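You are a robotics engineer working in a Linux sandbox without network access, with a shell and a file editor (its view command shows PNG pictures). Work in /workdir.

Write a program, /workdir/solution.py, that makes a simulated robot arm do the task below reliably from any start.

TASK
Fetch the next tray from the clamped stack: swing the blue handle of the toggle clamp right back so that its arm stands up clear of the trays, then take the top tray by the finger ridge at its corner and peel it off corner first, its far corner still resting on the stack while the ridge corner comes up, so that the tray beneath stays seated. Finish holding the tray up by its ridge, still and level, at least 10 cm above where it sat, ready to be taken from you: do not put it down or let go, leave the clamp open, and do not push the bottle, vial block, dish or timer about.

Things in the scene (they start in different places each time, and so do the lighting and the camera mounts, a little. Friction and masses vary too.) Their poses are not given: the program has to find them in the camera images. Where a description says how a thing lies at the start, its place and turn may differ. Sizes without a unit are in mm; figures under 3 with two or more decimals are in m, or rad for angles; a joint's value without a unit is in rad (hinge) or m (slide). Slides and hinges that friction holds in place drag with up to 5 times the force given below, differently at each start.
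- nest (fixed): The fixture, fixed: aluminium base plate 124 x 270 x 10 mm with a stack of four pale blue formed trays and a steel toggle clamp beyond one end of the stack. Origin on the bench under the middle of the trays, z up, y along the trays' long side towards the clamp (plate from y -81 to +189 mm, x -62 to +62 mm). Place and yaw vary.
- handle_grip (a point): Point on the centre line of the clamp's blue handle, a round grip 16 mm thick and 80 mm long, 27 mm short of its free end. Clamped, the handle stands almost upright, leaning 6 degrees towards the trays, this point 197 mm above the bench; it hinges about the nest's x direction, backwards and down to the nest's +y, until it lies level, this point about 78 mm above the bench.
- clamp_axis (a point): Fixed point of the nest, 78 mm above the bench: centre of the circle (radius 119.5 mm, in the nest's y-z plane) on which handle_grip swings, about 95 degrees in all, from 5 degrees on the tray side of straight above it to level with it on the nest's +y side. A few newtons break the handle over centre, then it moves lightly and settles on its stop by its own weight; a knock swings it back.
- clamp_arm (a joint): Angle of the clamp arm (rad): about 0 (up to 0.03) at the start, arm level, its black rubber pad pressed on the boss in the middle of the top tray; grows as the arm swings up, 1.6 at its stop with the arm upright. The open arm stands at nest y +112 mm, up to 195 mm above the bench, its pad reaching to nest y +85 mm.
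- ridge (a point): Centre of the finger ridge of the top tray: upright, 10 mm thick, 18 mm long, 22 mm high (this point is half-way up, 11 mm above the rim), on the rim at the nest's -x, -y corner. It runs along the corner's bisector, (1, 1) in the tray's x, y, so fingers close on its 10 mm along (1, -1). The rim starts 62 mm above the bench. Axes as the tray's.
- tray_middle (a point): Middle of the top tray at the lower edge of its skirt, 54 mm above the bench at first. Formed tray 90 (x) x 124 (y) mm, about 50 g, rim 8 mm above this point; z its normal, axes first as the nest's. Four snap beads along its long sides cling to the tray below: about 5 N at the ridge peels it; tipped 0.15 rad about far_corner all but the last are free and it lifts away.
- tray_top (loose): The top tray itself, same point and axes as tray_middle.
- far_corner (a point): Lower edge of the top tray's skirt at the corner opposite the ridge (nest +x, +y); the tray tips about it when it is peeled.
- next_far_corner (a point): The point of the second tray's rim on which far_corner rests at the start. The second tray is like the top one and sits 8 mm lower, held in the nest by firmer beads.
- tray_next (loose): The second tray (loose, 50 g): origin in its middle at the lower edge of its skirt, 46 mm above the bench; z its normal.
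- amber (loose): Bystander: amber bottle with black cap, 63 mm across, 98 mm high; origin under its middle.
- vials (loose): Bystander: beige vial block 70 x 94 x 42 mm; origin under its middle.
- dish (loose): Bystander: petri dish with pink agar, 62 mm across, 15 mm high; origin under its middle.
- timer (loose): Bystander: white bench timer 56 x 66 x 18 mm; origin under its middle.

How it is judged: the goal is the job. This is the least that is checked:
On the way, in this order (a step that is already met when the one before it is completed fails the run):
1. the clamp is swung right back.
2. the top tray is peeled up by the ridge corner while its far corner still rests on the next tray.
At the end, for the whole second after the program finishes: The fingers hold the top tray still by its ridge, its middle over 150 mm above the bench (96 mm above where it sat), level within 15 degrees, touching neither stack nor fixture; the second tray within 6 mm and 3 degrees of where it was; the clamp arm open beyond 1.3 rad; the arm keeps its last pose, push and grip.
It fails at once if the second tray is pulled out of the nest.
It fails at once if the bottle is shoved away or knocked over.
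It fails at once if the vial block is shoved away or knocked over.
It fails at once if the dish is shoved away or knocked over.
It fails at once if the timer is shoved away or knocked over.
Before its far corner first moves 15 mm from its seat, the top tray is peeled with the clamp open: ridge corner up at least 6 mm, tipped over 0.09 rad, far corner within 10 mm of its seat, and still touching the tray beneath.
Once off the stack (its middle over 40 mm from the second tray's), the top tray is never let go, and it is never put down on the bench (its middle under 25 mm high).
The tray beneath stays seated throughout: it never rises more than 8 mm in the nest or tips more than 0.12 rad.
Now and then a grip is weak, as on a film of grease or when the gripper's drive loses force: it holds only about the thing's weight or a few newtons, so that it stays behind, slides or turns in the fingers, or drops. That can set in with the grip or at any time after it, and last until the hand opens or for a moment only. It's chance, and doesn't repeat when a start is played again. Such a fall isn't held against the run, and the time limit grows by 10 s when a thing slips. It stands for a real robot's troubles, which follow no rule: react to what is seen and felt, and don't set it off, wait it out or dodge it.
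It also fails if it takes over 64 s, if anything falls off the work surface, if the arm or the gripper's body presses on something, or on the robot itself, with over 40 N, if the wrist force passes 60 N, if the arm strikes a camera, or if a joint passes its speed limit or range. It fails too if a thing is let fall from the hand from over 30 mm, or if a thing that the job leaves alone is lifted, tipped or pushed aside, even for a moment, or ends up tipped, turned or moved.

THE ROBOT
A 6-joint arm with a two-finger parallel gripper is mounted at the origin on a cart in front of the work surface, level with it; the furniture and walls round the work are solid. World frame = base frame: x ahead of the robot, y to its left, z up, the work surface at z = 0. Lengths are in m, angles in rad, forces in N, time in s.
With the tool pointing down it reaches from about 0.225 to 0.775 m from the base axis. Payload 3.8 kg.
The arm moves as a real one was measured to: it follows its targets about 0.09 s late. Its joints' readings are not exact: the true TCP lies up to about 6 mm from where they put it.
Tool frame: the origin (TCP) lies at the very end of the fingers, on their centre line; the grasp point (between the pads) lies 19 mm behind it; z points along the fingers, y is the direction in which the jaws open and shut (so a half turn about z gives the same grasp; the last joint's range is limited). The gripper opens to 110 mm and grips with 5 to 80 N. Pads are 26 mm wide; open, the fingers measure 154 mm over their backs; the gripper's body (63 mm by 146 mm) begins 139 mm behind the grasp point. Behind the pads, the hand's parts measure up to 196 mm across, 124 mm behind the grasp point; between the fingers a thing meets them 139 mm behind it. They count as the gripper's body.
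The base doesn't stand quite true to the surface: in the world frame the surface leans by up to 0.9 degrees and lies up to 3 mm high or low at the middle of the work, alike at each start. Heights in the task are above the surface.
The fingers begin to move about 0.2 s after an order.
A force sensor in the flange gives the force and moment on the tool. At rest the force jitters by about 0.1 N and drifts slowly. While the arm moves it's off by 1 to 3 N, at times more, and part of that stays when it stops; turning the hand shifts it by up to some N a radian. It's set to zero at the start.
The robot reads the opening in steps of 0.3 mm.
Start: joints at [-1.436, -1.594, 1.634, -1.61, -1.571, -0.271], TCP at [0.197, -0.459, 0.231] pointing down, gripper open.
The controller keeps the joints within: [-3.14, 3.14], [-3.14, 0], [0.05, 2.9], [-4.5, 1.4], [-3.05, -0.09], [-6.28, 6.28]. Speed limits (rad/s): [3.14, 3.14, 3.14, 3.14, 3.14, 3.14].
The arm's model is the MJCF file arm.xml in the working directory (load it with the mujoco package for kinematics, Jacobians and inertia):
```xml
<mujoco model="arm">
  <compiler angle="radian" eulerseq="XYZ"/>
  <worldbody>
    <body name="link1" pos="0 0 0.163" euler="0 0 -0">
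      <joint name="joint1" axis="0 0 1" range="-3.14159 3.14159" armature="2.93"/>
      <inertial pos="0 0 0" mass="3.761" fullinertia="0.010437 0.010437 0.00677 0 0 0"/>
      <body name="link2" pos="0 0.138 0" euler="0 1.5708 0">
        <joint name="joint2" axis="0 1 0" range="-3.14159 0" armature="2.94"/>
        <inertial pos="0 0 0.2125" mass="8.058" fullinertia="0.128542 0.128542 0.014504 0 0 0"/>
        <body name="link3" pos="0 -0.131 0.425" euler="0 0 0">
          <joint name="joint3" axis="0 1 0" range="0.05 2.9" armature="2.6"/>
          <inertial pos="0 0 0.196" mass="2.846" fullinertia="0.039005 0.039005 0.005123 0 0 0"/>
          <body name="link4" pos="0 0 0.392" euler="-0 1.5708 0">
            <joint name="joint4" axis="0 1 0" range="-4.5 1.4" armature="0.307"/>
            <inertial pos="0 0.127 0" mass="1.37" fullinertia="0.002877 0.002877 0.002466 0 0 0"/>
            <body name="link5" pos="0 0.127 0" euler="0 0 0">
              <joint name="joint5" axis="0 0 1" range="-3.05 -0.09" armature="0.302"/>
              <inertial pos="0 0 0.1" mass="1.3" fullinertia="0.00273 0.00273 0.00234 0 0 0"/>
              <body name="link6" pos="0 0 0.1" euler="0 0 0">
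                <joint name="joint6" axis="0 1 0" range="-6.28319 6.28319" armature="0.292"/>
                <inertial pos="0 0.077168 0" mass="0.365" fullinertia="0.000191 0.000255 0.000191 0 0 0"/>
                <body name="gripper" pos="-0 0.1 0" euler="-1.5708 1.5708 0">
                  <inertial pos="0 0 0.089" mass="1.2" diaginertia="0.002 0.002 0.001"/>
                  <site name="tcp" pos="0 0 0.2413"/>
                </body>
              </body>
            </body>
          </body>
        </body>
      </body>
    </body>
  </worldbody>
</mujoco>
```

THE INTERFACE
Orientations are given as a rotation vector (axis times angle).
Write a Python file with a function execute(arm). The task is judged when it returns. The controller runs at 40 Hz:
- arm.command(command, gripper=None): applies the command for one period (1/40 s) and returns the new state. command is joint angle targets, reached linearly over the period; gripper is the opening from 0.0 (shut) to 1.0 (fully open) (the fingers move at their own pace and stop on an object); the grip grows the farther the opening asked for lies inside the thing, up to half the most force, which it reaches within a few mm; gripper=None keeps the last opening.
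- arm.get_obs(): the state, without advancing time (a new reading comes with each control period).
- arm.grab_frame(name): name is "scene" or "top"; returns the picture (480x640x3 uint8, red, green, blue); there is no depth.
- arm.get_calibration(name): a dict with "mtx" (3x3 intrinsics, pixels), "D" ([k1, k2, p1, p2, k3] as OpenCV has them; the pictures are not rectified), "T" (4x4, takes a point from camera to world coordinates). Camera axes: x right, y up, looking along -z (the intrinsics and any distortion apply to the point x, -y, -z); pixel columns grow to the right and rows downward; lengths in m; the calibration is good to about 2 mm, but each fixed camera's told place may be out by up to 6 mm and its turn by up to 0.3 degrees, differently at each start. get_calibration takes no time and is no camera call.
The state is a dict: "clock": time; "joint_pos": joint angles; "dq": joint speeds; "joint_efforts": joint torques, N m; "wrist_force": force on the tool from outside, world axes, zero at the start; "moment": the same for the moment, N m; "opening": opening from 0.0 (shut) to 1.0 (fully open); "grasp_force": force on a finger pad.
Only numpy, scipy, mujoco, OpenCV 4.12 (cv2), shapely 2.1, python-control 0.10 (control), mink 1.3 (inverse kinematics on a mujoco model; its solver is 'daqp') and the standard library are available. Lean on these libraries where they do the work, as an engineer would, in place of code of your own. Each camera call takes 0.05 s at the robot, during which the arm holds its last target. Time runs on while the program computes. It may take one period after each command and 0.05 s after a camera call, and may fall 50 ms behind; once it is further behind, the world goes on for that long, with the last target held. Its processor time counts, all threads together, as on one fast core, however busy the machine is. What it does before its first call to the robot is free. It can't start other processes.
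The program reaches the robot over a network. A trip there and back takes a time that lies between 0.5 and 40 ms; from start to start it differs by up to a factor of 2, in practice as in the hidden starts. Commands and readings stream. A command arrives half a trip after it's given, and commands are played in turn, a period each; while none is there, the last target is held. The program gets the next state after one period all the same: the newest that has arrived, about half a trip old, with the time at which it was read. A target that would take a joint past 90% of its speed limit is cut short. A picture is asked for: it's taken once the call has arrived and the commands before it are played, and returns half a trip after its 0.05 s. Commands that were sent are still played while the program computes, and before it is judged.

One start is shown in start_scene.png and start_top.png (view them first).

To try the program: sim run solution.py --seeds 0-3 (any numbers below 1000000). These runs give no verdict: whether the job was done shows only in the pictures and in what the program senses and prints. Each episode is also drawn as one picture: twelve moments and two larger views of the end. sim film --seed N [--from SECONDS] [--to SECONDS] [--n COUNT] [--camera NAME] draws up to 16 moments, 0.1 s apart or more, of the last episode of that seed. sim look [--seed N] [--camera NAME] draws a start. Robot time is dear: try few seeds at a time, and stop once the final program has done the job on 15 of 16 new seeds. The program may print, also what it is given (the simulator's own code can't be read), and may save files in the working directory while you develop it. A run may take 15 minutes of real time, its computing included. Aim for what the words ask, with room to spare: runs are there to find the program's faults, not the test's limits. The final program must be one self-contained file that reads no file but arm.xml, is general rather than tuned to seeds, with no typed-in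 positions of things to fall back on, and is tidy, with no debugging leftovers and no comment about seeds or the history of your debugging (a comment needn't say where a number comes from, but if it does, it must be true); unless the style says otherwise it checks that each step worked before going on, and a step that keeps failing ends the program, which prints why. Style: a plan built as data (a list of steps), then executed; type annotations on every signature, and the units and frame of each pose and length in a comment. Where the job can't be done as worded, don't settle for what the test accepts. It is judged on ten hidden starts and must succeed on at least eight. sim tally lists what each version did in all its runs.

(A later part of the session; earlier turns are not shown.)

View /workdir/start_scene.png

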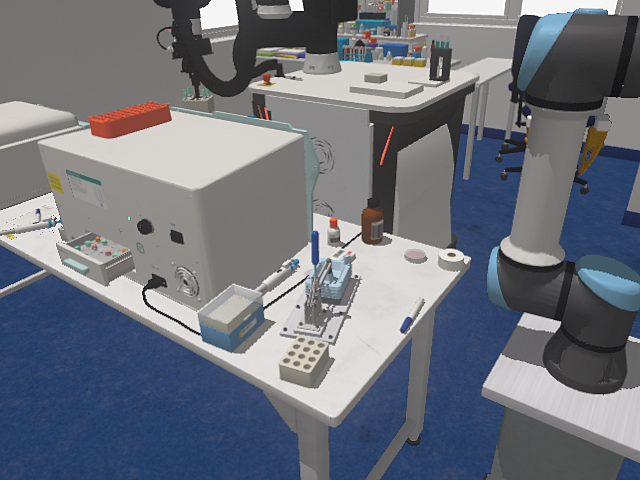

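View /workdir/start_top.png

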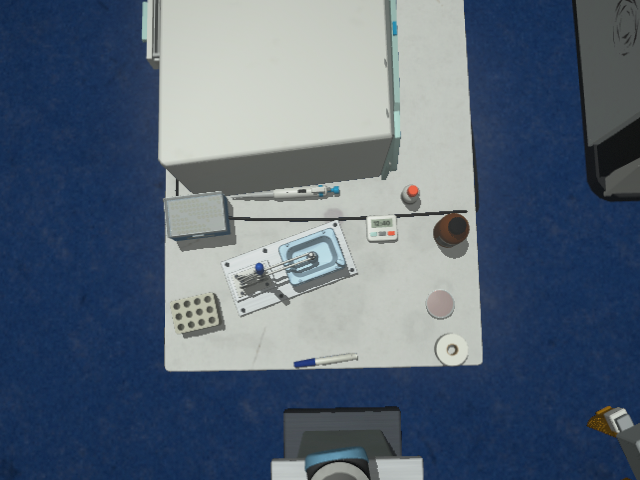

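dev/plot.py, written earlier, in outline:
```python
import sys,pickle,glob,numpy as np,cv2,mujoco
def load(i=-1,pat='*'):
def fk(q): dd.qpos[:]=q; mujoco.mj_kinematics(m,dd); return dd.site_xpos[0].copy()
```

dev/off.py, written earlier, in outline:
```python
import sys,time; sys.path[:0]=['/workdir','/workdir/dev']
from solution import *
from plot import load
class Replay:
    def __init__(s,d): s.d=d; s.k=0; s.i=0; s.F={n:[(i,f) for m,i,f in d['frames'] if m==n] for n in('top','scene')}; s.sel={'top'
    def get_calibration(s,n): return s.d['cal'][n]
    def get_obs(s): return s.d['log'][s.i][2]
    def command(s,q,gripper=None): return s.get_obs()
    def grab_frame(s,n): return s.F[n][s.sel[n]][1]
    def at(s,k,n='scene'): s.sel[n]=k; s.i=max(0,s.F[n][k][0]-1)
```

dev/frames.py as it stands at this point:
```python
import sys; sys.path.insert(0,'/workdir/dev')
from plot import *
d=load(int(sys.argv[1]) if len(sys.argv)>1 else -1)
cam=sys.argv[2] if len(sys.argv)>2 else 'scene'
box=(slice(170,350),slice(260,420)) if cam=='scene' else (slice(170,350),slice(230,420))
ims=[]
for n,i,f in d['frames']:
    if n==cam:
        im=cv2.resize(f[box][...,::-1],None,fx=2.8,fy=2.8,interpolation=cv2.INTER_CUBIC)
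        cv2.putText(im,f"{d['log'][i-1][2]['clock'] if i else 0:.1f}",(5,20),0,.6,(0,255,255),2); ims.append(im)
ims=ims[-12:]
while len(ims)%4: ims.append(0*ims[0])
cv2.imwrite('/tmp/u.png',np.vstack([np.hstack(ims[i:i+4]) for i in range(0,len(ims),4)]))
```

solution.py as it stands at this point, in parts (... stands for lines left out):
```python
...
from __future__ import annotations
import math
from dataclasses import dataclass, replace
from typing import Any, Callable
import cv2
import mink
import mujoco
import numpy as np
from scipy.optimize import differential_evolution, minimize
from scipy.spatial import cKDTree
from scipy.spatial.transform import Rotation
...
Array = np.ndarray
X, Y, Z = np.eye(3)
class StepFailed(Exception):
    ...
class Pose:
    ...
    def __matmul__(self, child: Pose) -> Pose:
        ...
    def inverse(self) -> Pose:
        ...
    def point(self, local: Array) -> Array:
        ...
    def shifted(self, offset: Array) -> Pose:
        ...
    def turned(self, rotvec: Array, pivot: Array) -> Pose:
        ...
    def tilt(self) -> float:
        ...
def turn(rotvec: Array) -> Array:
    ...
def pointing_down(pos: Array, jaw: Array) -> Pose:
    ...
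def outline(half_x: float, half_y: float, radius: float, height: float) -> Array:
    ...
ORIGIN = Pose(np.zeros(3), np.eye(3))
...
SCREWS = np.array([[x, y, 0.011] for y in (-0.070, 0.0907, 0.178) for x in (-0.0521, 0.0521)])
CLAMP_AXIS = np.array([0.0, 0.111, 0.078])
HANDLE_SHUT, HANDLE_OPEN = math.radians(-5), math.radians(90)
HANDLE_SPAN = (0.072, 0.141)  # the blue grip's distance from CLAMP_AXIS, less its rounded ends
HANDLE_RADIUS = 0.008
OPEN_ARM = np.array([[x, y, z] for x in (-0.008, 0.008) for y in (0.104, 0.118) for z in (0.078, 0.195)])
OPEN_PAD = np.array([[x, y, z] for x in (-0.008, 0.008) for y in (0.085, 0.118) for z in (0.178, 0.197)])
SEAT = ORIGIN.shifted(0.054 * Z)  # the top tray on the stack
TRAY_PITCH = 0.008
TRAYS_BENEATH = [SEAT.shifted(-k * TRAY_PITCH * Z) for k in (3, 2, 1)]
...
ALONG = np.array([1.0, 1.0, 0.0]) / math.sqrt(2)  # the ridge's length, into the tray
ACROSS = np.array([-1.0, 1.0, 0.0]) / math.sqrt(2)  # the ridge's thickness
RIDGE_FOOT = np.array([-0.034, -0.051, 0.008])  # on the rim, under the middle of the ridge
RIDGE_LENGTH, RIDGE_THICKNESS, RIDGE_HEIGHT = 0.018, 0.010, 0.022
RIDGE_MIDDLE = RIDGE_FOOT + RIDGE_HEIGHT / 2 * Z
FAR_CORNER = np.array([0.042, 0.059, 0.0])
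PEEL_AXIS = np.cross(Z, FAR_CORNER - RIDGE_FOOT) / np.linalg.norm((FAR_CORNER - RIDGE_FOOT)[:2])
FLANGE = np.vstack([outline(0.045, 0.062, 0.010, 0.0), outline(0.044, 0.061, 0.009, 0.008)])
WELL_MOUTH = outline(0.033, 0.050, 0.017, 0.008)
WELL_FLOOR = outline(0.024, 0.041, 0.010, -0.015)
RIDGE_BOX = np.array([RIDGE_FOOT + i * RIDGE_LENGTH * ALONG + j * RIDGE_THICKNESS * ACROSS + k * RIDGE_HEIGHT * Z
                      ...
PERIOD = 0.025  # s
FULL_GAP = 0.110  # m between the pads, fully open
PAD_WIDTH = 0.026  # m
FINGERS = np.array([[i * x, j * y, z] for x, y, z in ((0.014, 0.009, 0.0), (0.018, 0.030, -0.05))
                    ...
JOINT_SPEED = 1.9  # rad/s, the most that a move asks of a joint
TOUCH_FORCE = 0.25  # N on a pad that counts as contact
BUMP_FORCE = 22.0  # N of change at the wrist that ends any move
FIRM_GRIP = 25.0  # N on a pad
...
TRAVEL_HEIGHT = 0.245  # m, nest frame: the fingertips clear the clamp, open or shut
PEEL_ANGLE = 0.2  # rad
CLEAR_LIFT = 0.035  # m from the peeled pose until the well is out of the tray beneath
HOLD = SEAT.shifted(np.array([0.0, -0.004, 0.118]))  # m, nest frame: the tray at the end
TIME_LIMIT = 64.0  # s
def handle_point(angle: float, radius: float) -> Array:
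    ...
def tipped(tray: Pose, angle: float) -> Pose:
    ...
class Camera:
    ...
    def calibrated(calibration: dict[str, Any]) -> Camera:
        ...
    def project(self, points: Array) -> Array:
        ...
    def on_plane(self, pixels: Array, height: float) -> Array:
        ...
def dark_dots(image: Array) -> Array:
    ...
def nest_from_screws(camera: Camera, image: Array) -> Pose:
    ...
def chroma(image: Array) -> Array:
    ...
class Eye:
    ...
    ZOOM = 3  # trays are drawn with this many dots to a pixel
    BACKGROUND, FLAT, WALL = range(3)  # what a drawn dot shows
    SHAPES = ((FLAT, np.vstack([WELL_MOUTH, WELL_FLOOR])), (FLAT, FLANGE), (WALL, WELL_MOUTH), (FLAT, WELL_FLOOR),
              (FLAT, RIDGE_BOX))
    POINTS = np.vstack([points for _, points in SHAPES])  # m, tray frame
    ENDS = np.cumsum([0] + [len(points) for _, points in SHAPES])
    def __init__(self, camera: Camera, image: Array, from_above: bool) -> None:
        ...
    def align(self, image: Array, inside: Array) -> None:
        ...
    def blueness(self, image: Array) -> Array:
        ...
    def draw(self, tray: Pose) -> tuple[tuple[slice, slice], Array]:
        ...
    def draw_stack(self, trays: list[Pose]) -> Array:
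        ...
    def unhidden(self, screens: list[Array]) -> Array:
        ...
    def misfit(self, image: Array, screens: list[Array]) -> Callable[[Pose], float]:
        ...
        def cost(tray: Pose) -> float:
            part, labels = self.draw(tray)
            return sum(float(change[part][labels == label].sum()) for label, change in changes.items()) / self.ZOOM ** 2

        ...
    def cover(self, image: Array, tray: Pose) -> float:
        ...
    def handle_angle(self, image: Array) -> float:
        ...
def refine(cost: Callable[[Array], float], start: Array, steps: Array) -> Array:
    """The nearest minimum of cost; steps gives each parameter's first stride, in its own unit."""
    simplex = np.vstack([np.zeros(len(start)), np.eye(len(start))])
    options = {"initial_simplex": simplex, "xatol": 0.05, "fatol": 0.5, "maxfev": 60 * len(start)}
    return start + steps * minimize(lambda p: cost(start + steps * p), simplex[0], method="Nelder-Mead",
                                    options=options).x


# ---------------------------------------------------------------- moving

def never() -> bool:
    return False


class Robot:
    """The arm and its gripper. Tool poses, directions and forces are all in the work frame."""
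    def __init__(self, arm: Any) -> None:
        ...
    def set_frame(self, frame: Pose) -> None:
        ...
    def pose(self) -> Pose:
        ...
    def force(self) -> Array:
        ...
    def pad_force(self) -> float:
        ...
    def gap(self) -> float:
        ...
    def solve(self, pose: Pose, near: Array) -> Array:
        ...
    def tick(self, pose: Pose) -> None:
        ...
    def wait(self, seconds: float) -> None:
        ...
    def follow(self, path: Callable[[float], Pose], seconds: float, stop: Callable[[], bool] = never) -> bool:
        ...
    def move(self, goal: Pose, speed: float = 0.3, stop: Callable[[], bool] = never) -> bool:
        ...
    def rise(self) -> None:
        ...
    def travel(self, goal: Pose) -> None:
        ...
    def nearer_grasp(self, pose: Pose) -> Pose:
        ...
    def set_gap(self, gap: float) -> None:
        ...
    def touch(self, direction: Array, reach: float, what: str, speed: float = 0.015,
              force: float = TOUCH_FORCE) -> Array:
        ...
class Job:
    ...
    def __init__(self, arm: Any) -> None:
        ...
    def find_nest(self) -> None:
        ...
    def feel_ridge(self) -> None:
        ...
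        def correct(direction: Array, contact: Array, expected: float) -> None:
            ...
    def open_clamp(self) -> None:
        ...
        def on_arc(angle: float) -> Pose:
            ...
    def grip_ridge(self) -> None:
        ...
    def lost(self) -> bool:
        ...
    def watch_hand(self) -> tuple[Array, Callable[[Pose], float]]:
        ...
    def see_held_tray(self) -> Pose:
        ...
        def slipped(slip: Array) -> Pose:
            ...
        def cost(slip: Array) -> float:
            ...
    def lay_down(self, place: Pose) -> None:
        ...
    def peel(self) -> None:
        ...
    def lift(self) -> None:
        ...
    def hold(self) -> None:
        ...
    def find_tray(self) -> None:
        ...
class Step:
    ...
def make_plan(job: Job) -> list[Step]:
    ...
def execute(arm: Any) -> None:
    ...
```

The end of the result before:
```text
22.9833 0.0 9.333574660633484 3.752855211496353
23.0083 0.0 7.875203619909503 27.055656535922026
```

```bash
cd /workdir && echo '{"default":{"step":"lift","after":1.5,"gap":9.6,"dur":30,"end":"find_tray"}}' > dev/inject.json && sim run dev/inject.py --seeds 3 && python dev/plot.py -1 25 40 && python dev/frames.py
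```

View /tmp/t.png

View /tmp/u.png

```text
seed 3: ran (30.17 s, 0.11 s of it while the program computed)
  peaks (forces smoothed over 0.04 s; joint_speed as a share of its limit): {'wrist_N': 7.41, 'joint_speed': 0.58}
  printed:
    0.4674 {'step': 'lift', 'after': 1.5, 'gap': 9.6, 'dur': 30, 'end': 'find_tray'}
      0.3 s  find the nest: done
     10.7 s  feel for the ridge: done
     18.9 s  open the clamp: done
     23.8 s  grip the ridge: done
    DBG peel 0.18
     26.2 s  peel the tray: done
     28.1 s  lift the tray: done
    DBG slip [ 1.4 -2.   0.2] 0.86
    DBG slip [ 1.8 -1.9  1.1] 0.87
    The tray is 119 mm above its seat, 1 deg off level, gripped with 2 N.
     28.9 s  hold the tray level: done
    log dev/logs/inj_1799218514.09.pkl
seed 3 drawn, picture: /workdir/pics/film_10_3.png
1 run
```

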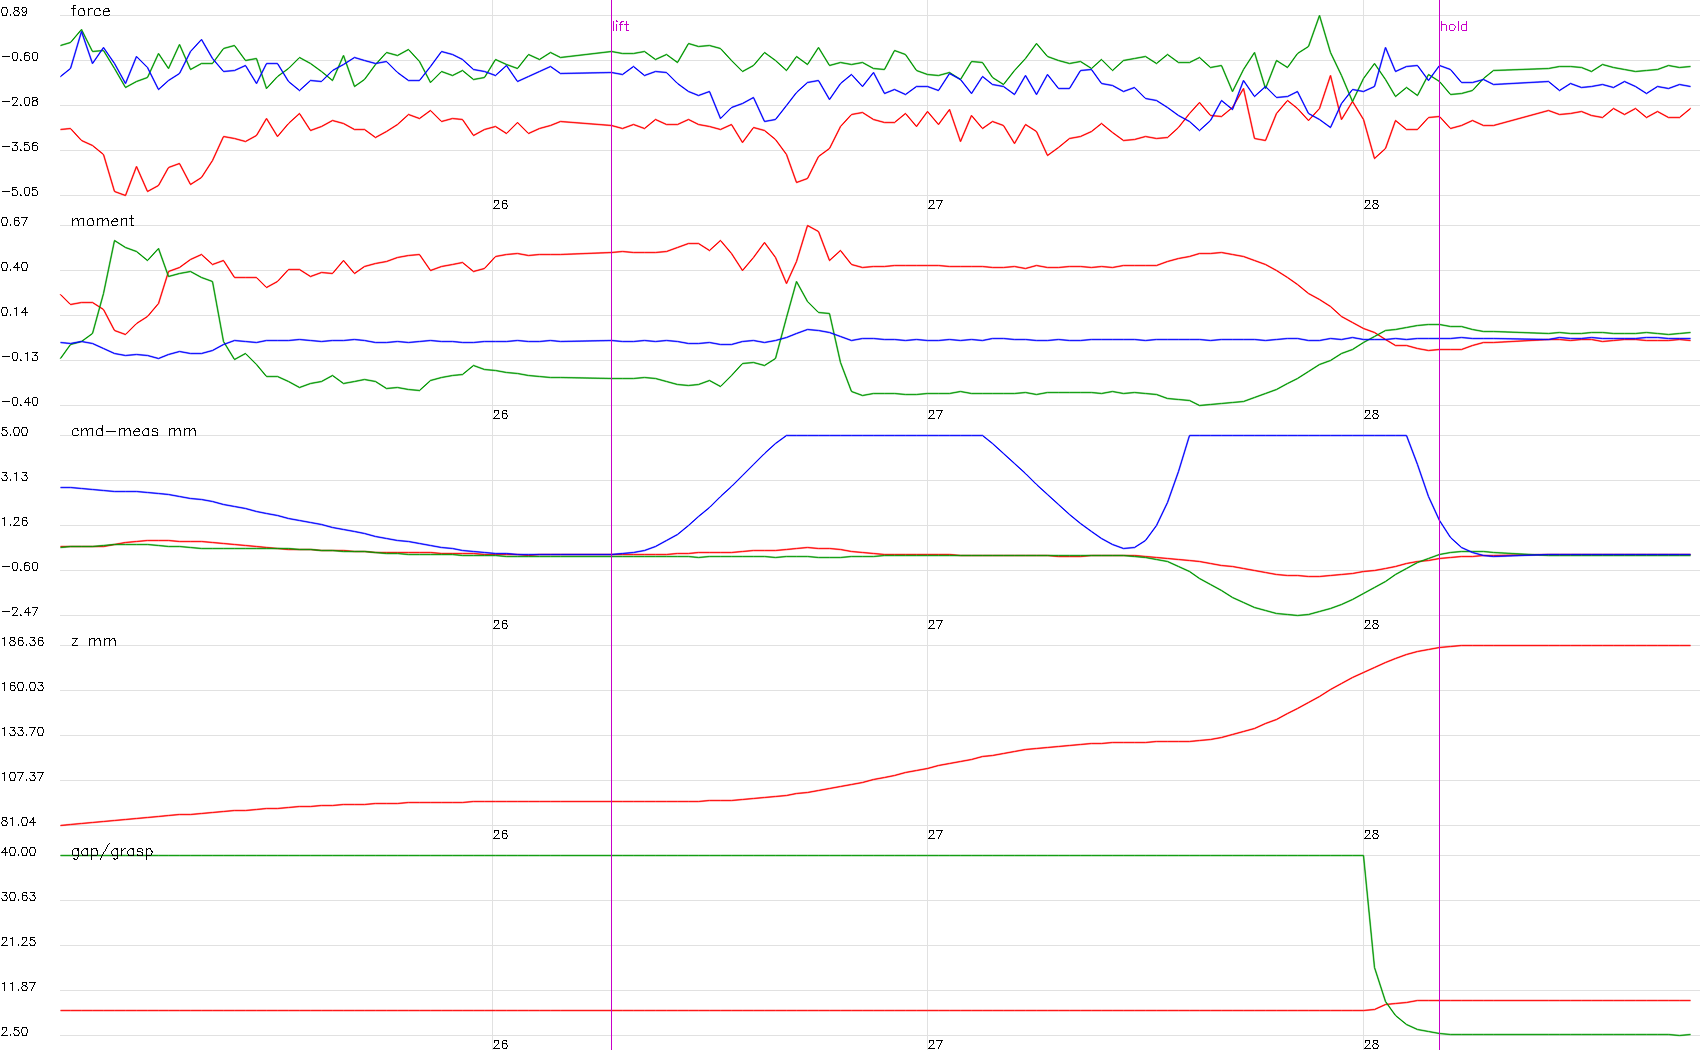

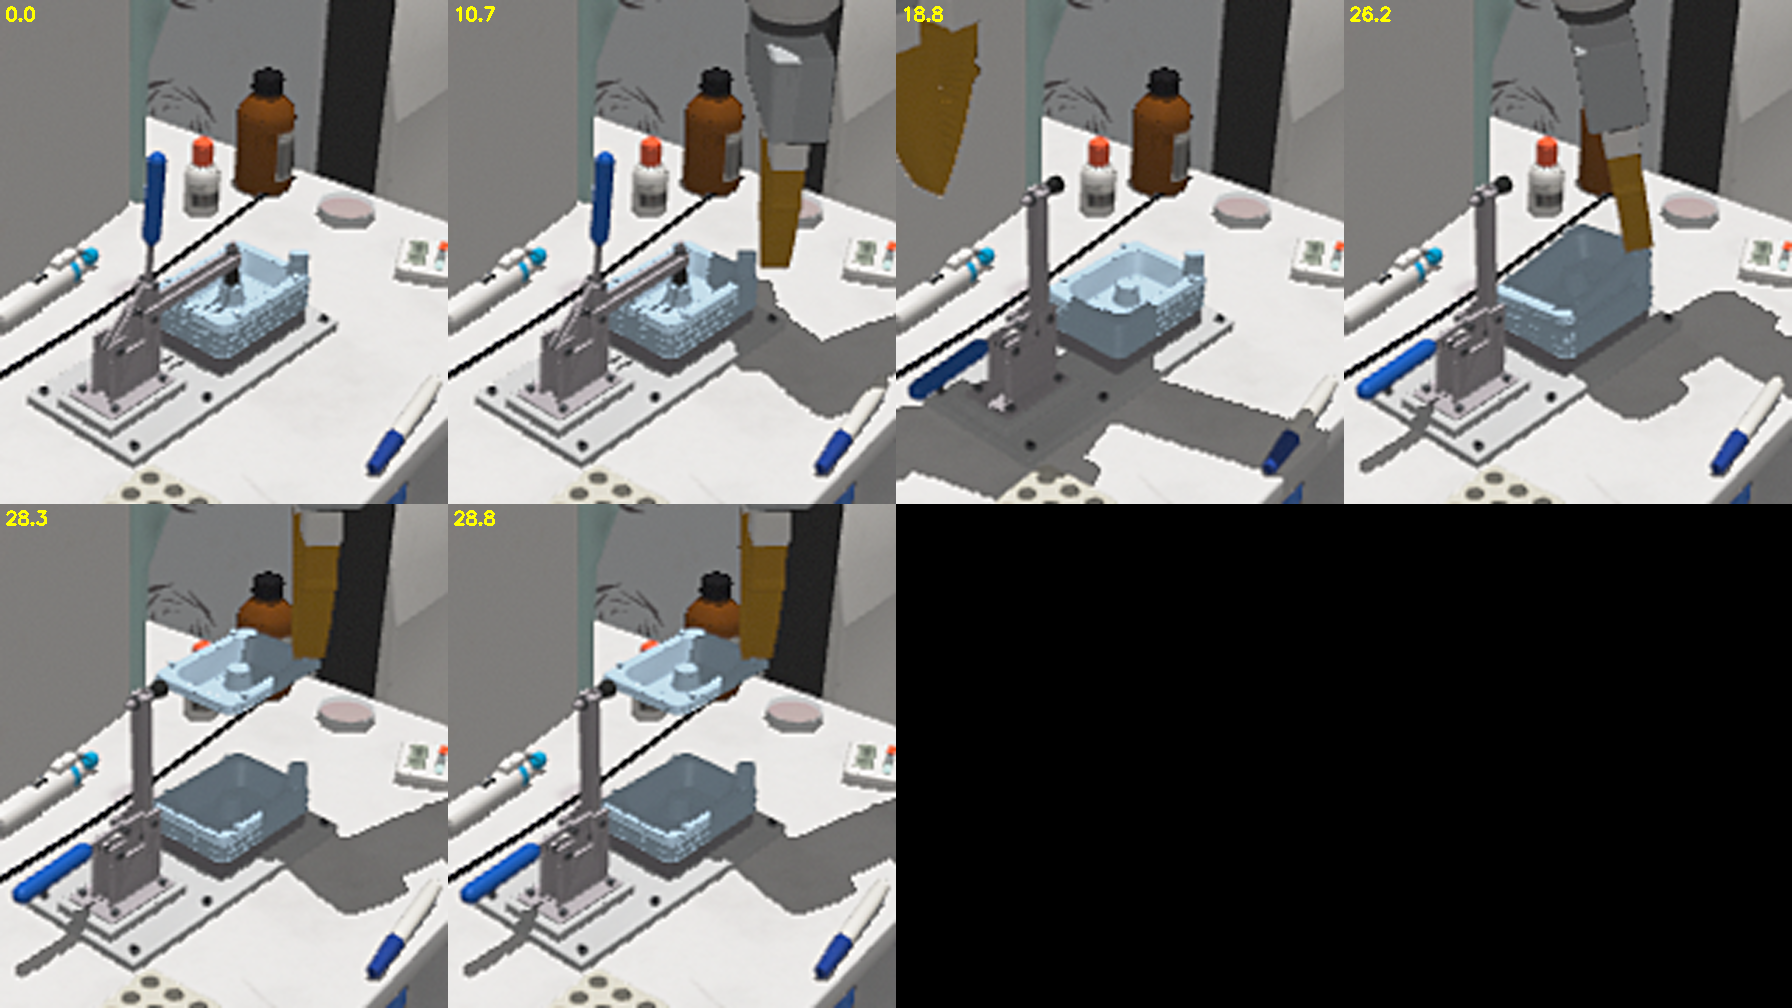

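```bash
cd /workdir && python - <<'E'
import sys,json; sys.path.insert(0,'dev')
from plot import *
import glob,pickle
k={s:'%.4f'%pickle.load(open(f,'rb'))['cal']['top']['T'][0,3] for s,f in {2:'dev/logs/run_1799218389.03.pkl',3:'dev/logs/run_1799218385.78.pkl',4:'dev/logs/run_1799218386.71.pkl',5:'dev/logs/run_1799218386.76.pkl'}.items()}
print(k); json.dump(k,open('dev/keys.json','w'))
c={k[2]:dict(step='lift',after=1.4,gap=10.0,dur=30,end='find_tray'),k[4]:dict(step='lift',after=0.6,gap=10.05,dur=30,end='find_tray'),k[5]:dict(step='peel',after=0.5,gap=9.9,dur=30)}
c['default']=c[k[2]]; json.dump(c,open('dev/inject.json','w'))
E
sim run dev/inject.py --seeds 2,4,5
```

```text
{2: '0.4521', 3: '0.4674', 4: '0.4682', 5: '0.4425'}
seed 2: ran (32.52 s, 0.13 s of it while the program computed)
  peaks (forces smoothed over 0.04 s; joint_speed as a share of its limit): {'wrist_N': 8.77, 'joint_speed': 0.58}
  printed:
    0.4521 {'step': 'lift', 'after': 1.4, 'gap': 10.0, 'dur': 30, 'end': 'find_tray'}
      0.3 s  find the nest: done
     10.0 s  feel for the ridge: done
     18.2 s  open the clamp: done
     23.2 s  grip the ridge: done
    DBG peel 0.19
     25.7 s  peel the tray: done
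     27.6 s  lift the tray: done
    DBG slip [51.6  9.7  5. ] 0.47
     27.8 s  hold the tray level: the tray is not to be seen in the fingers
    log dev/logs/inj_1799218569.25.pkl
seed 4: ran (31.55 s, 0.12 s of it while the program computed)
  peaks (forces smoothed over 0.04 s; joint_speed as a share of its limit): {'wrist_N': 6.27, 'joint_speed': 0.57}
  printed:
    0.4682 {'step': 'lift', 'after': 0.6, 'gap': 10.05, 'dur': 30, 'end': 'find_tray'}
      0.3 s  find the nest: done
      9.8 s  feel for the ridge: done
     18.0 s  open the clamp: done
     23.0 s  grip the ridge: done
    DBG peel 0.18
     25.4 s  peel the tray: done
     27.0 s  lift the tray: the tray slipped out of the fingers
    log dev/logs/inj_1799218568.95.pkl
seed 5: ran (40.73 s, 0.17 s of it while the program computed)
  peaks (forces smoothed over 0.04 s; joint_speed as a share of its limit): {'wrist_N': 7.8, 'joint_speed': 0.56}
  printed:
    0.4425 {'step': 'peel', 'after': 0.5, 'gap': 9.9, 'dur': 30}
      0.3 s  find the nest: done
     10.0 s  feel for the ridge: done
     18.2 s  open the clamp: done
     23.2 s  grip the ridge: done
     25.5 s  peel the tray: the ridge slipped out of the fingers
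     29.0 s  find the tray again: done
     34.3 s  grip the ridge: done
    DBG peel 0.17
     36.8 s  peel the tray: done
     38.7 s  lift the tray: done
    DBG slip [ 1.8 -2.   1.8] 0.85
    DBG slip [ 2.3 -2.1  1.3] 0.86
    The tray is 118 mm above its seat, 2 deg off level, gripped with 40 N.
     39.4 s  hold the tray level: done
    log dev/logs/inj_1799218578.19.pkl
seed 2 drawn, picture: /workdir/pics/film_13_2.png
seed 4 drawn, picture: /workdir/pics/film_13_4.png
seed 5 drawn, picture: /workdir/pics/film_13_5.png
3 run
```

```bash
cd /workdir && python - <<'E'
import sys; sys.path.insert(0,'dev')
from plot import *
rows=[]
for i in (-3,-2,-1):
    d=load(i); S=[f for n,k,f in d['frames'] if n=='scene']; T=[f for n,k,f in d['frames'] if n=='top']
    z=lambda f,b:cv2.resize(f[b][...,::-1],None,fx=3,fy=3,interpolation=cv2.INTER_CUBIC)
    j=-1 if i<-1 else 4
    rows.append(np.hstack([z(S[j-1],np.s_[195:335,260:440]),z(S[j],np.s_[195:335,260:440]),z(T[-1],np.s_[220:360,260:440])]))
cv2.imwrite('/tmp/u.png',np.vstack(rows))
plot(load(-2),25,29)
E
sim film --seed 2 --from 27.2 --to 28.7 --n 16
```

View /tmp/u.png

View /tmp/t.png

```text
picture: /workdir/pics/part_0_2.png
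```

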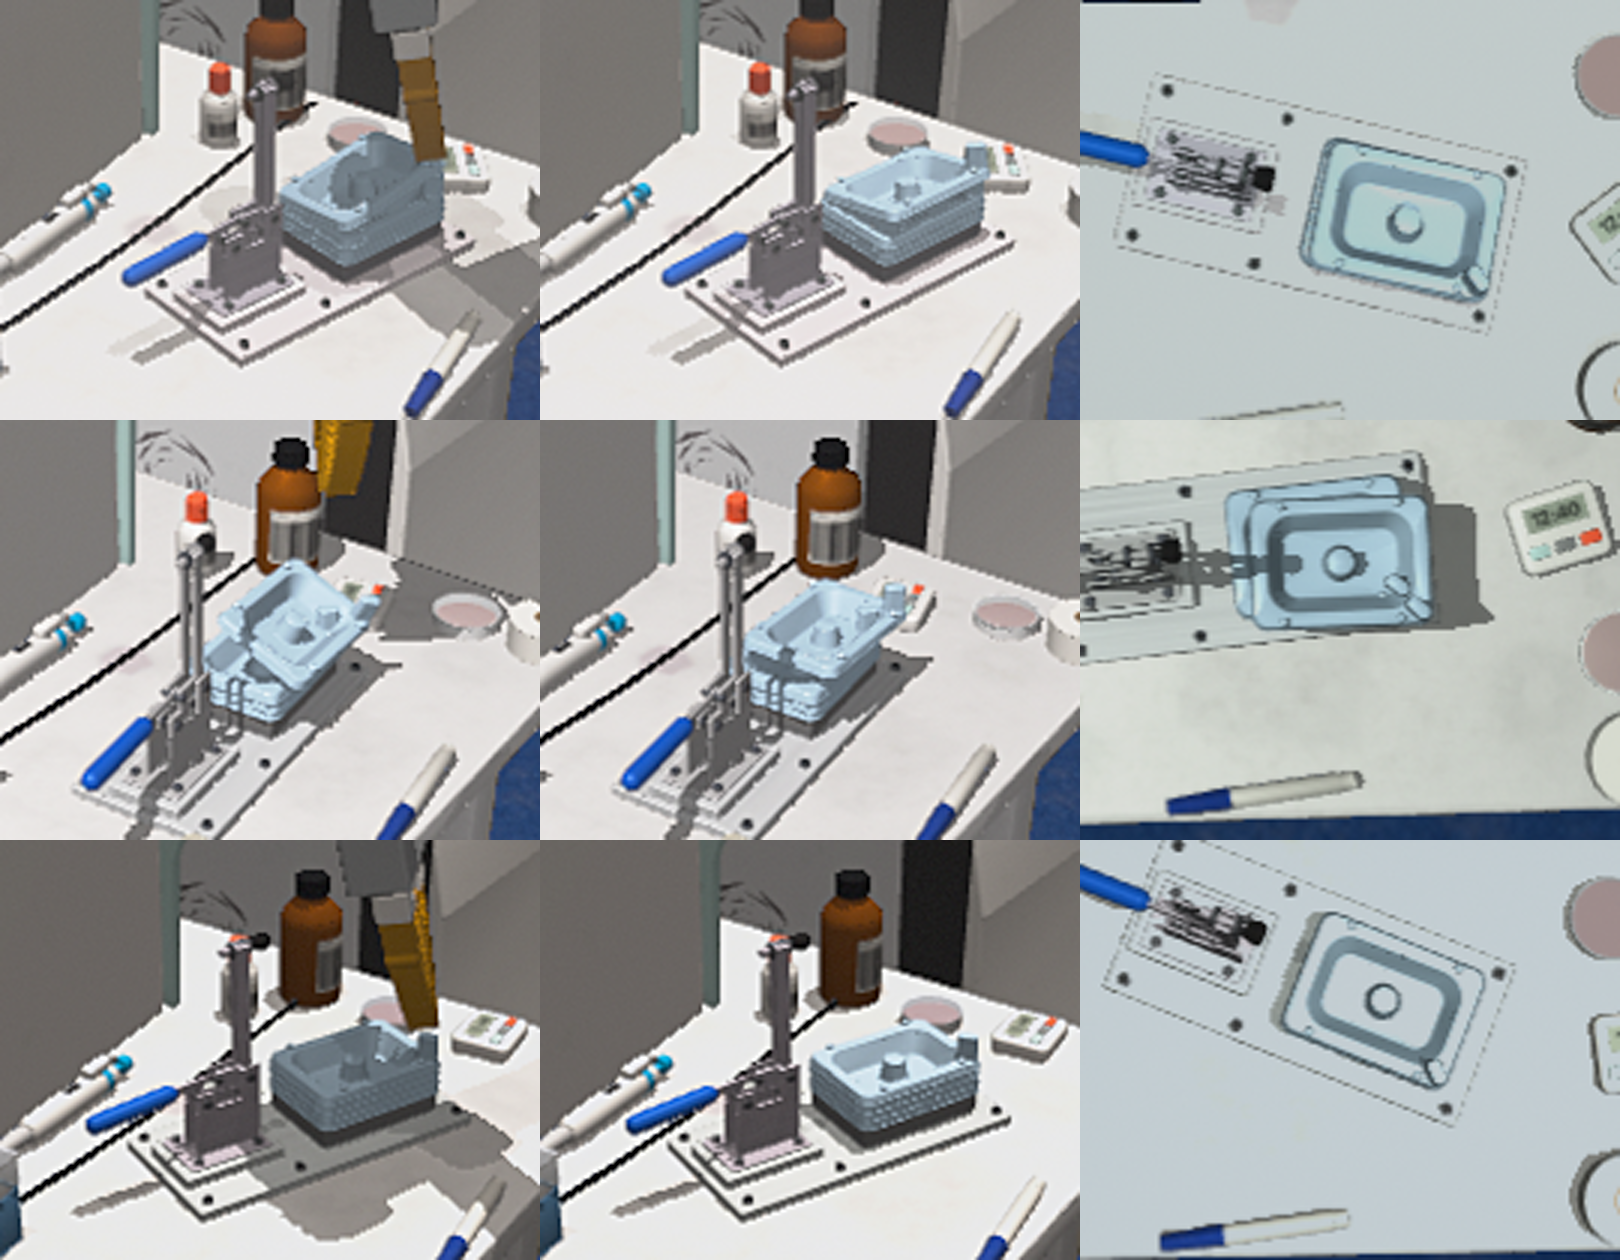

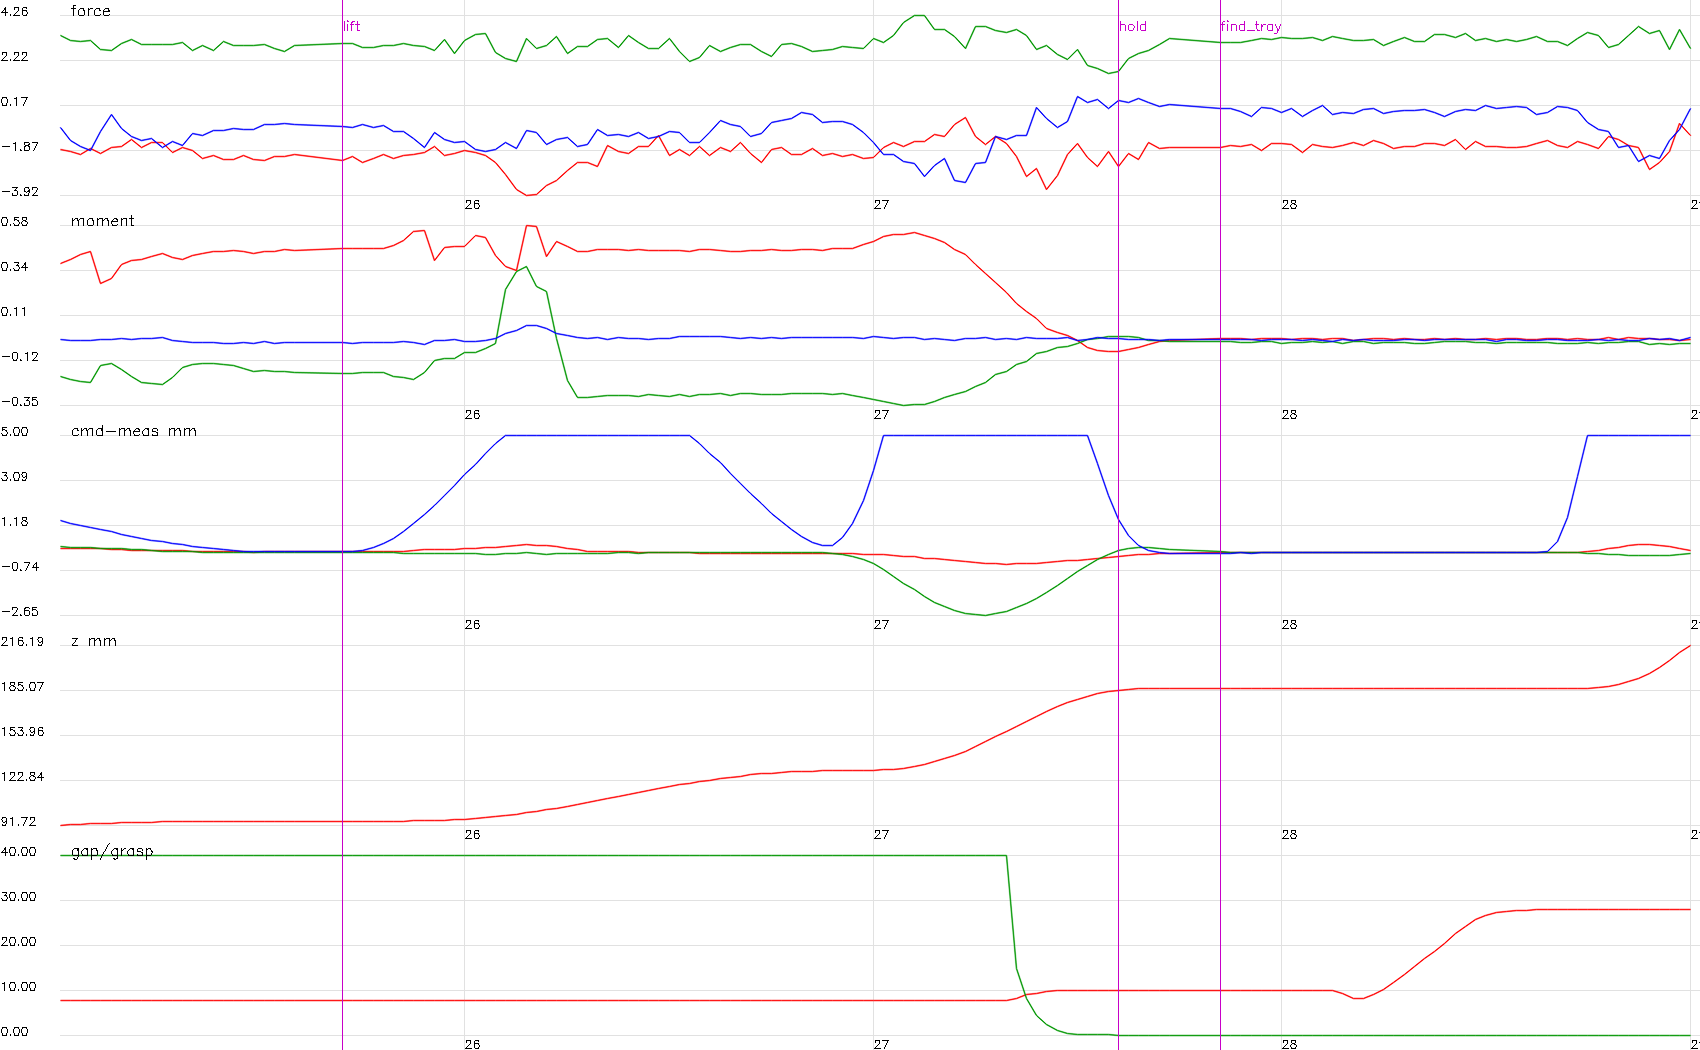

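```bash
cd /workdir && python - <<'E'
s=open('solution.py').read()
s=s.replace('''            return sum(float(change[part][labels == label].sum()) for label, change in changes.items()) / self.ZOOM ** 2
''','''            masks = {label: (labels == label).view(np.uint8) for label in changes}
            return sum(cv2.mean(changes[label][part], mask)[0] * cv2.countNonZero(mask)
                       for label, mask in masks.items()) / self.ZOOM ** 2
''')
s=s.replace('''# ---------------------------------------------------------------- moving
''','''def locate_tray(misfits: list[Callable[[Pose], float]]) -> Pose:
    """The pose (m, nest frame) of the loose top tray that best explains all the pictures."""

    def placed(place: Array) -> Pose:
        """The tray at x, y, z (m), leaning about x and y and turned about z (rad)."""
        return Pose(place[:3], turn(place[3:] * [1, 1, 0]) @ turn(place[5] * Z))

    def cost(place: Array) -> float:
        return sum(misfit(placed(place)) for misfit in misfits)

    seated = np.r_[SEAT.pos, 0, 0, 0]
    bounds = [(-0.16, 0.16), (-0.18, 0.10), (0.012, 0.10), (-0.8, 0.8), (-0.8, 0.8), (-1.5, 1.5)]
    search = differential_evolution(cost, bounds, x0=seated, popsize=8, maxiter=45, tol=0, recombination=0.9,
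                                    polish=False, seed=0)
    steps = np.array([0.005, 0.005, 0.005, 0.1, 0.1, 0.1])
    best = min((refine(cost, refine(cost, start, steps), steps / 2) for start in (search.x, seated + np.r_[0.008 * Z, 0, 0, 0])), key=cost)
    print("DBG", np.round(best * [1e3, 1e3, 1e3, 57.3, 57.3, 57.3], 1), round(cost(best)), round(search.fun), round(cost(seated)))
    return placed(best)


# ---------------------------------------------------------------- moving
''')
open('solution.py','w').write(s)
E
cat > dev/off2.py <<'E'
import sys; sys.path[:0]=['/workdir','/workdir/dev']
from off import *
import glob,pickle
cols=[]
for fn in sorted(glob.glob('dev/logs/*.pkl'),key=lambda s:s.split('_')[-1])[int(sys.argv[1]):]:
    d=pickle.load(open(fn,'rb')); a=Replay(d)
    if len(a.F['top'])<2 or 'frame' not in d: continue
    j=Job(a); j.find_nest()
    for k,(i,ft) in enumerate(a.F['top']):
        if k==0: continue
        fs=[f for ii,f in a.F['scene'] if ii==i][-1]; ims=dict(top=ft,scene=fs); t=time.time()
        p=locate_tray([e.misfit(ims[n],[OPEN_ARM,OPEN_PAD]) for n,e in j.eyes.items()]); print(fn,time.time()-t,j.eyes['scene'].cover(fs,p))
        cols.append(np.vstack([overlay(j.eyes[n],ims[n],[p],6,45) for n in ('top','scene')]))
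cv2.imwrite('/tmp/u.png',np.hstack(cols[-4:]))
E
python dev/off2.py -3
```

View /tmp/u.png

```text
DBG [-0.4 -3.4 59.5 -0.5  7.5  1.9] -319 -319 -121
dev/logs/inj_1799218568.95.pkl 0.8791987895965576 0.9806855916976929
DBG [-13.9 -12.2  60.2  -9.2   0.9  -5.2] -1378 -1377 -89
dev/logs/inj_1799218569.25.pkl 0.8852910995483398 0.9761323928833008
DBG [ 0.2  0.2 51.6  0.5 -0.4  0.7] -46 -45 -13
dev/logs/inj_1799218578.19.pkl 0.93123459815979 0.9550573825836182
```

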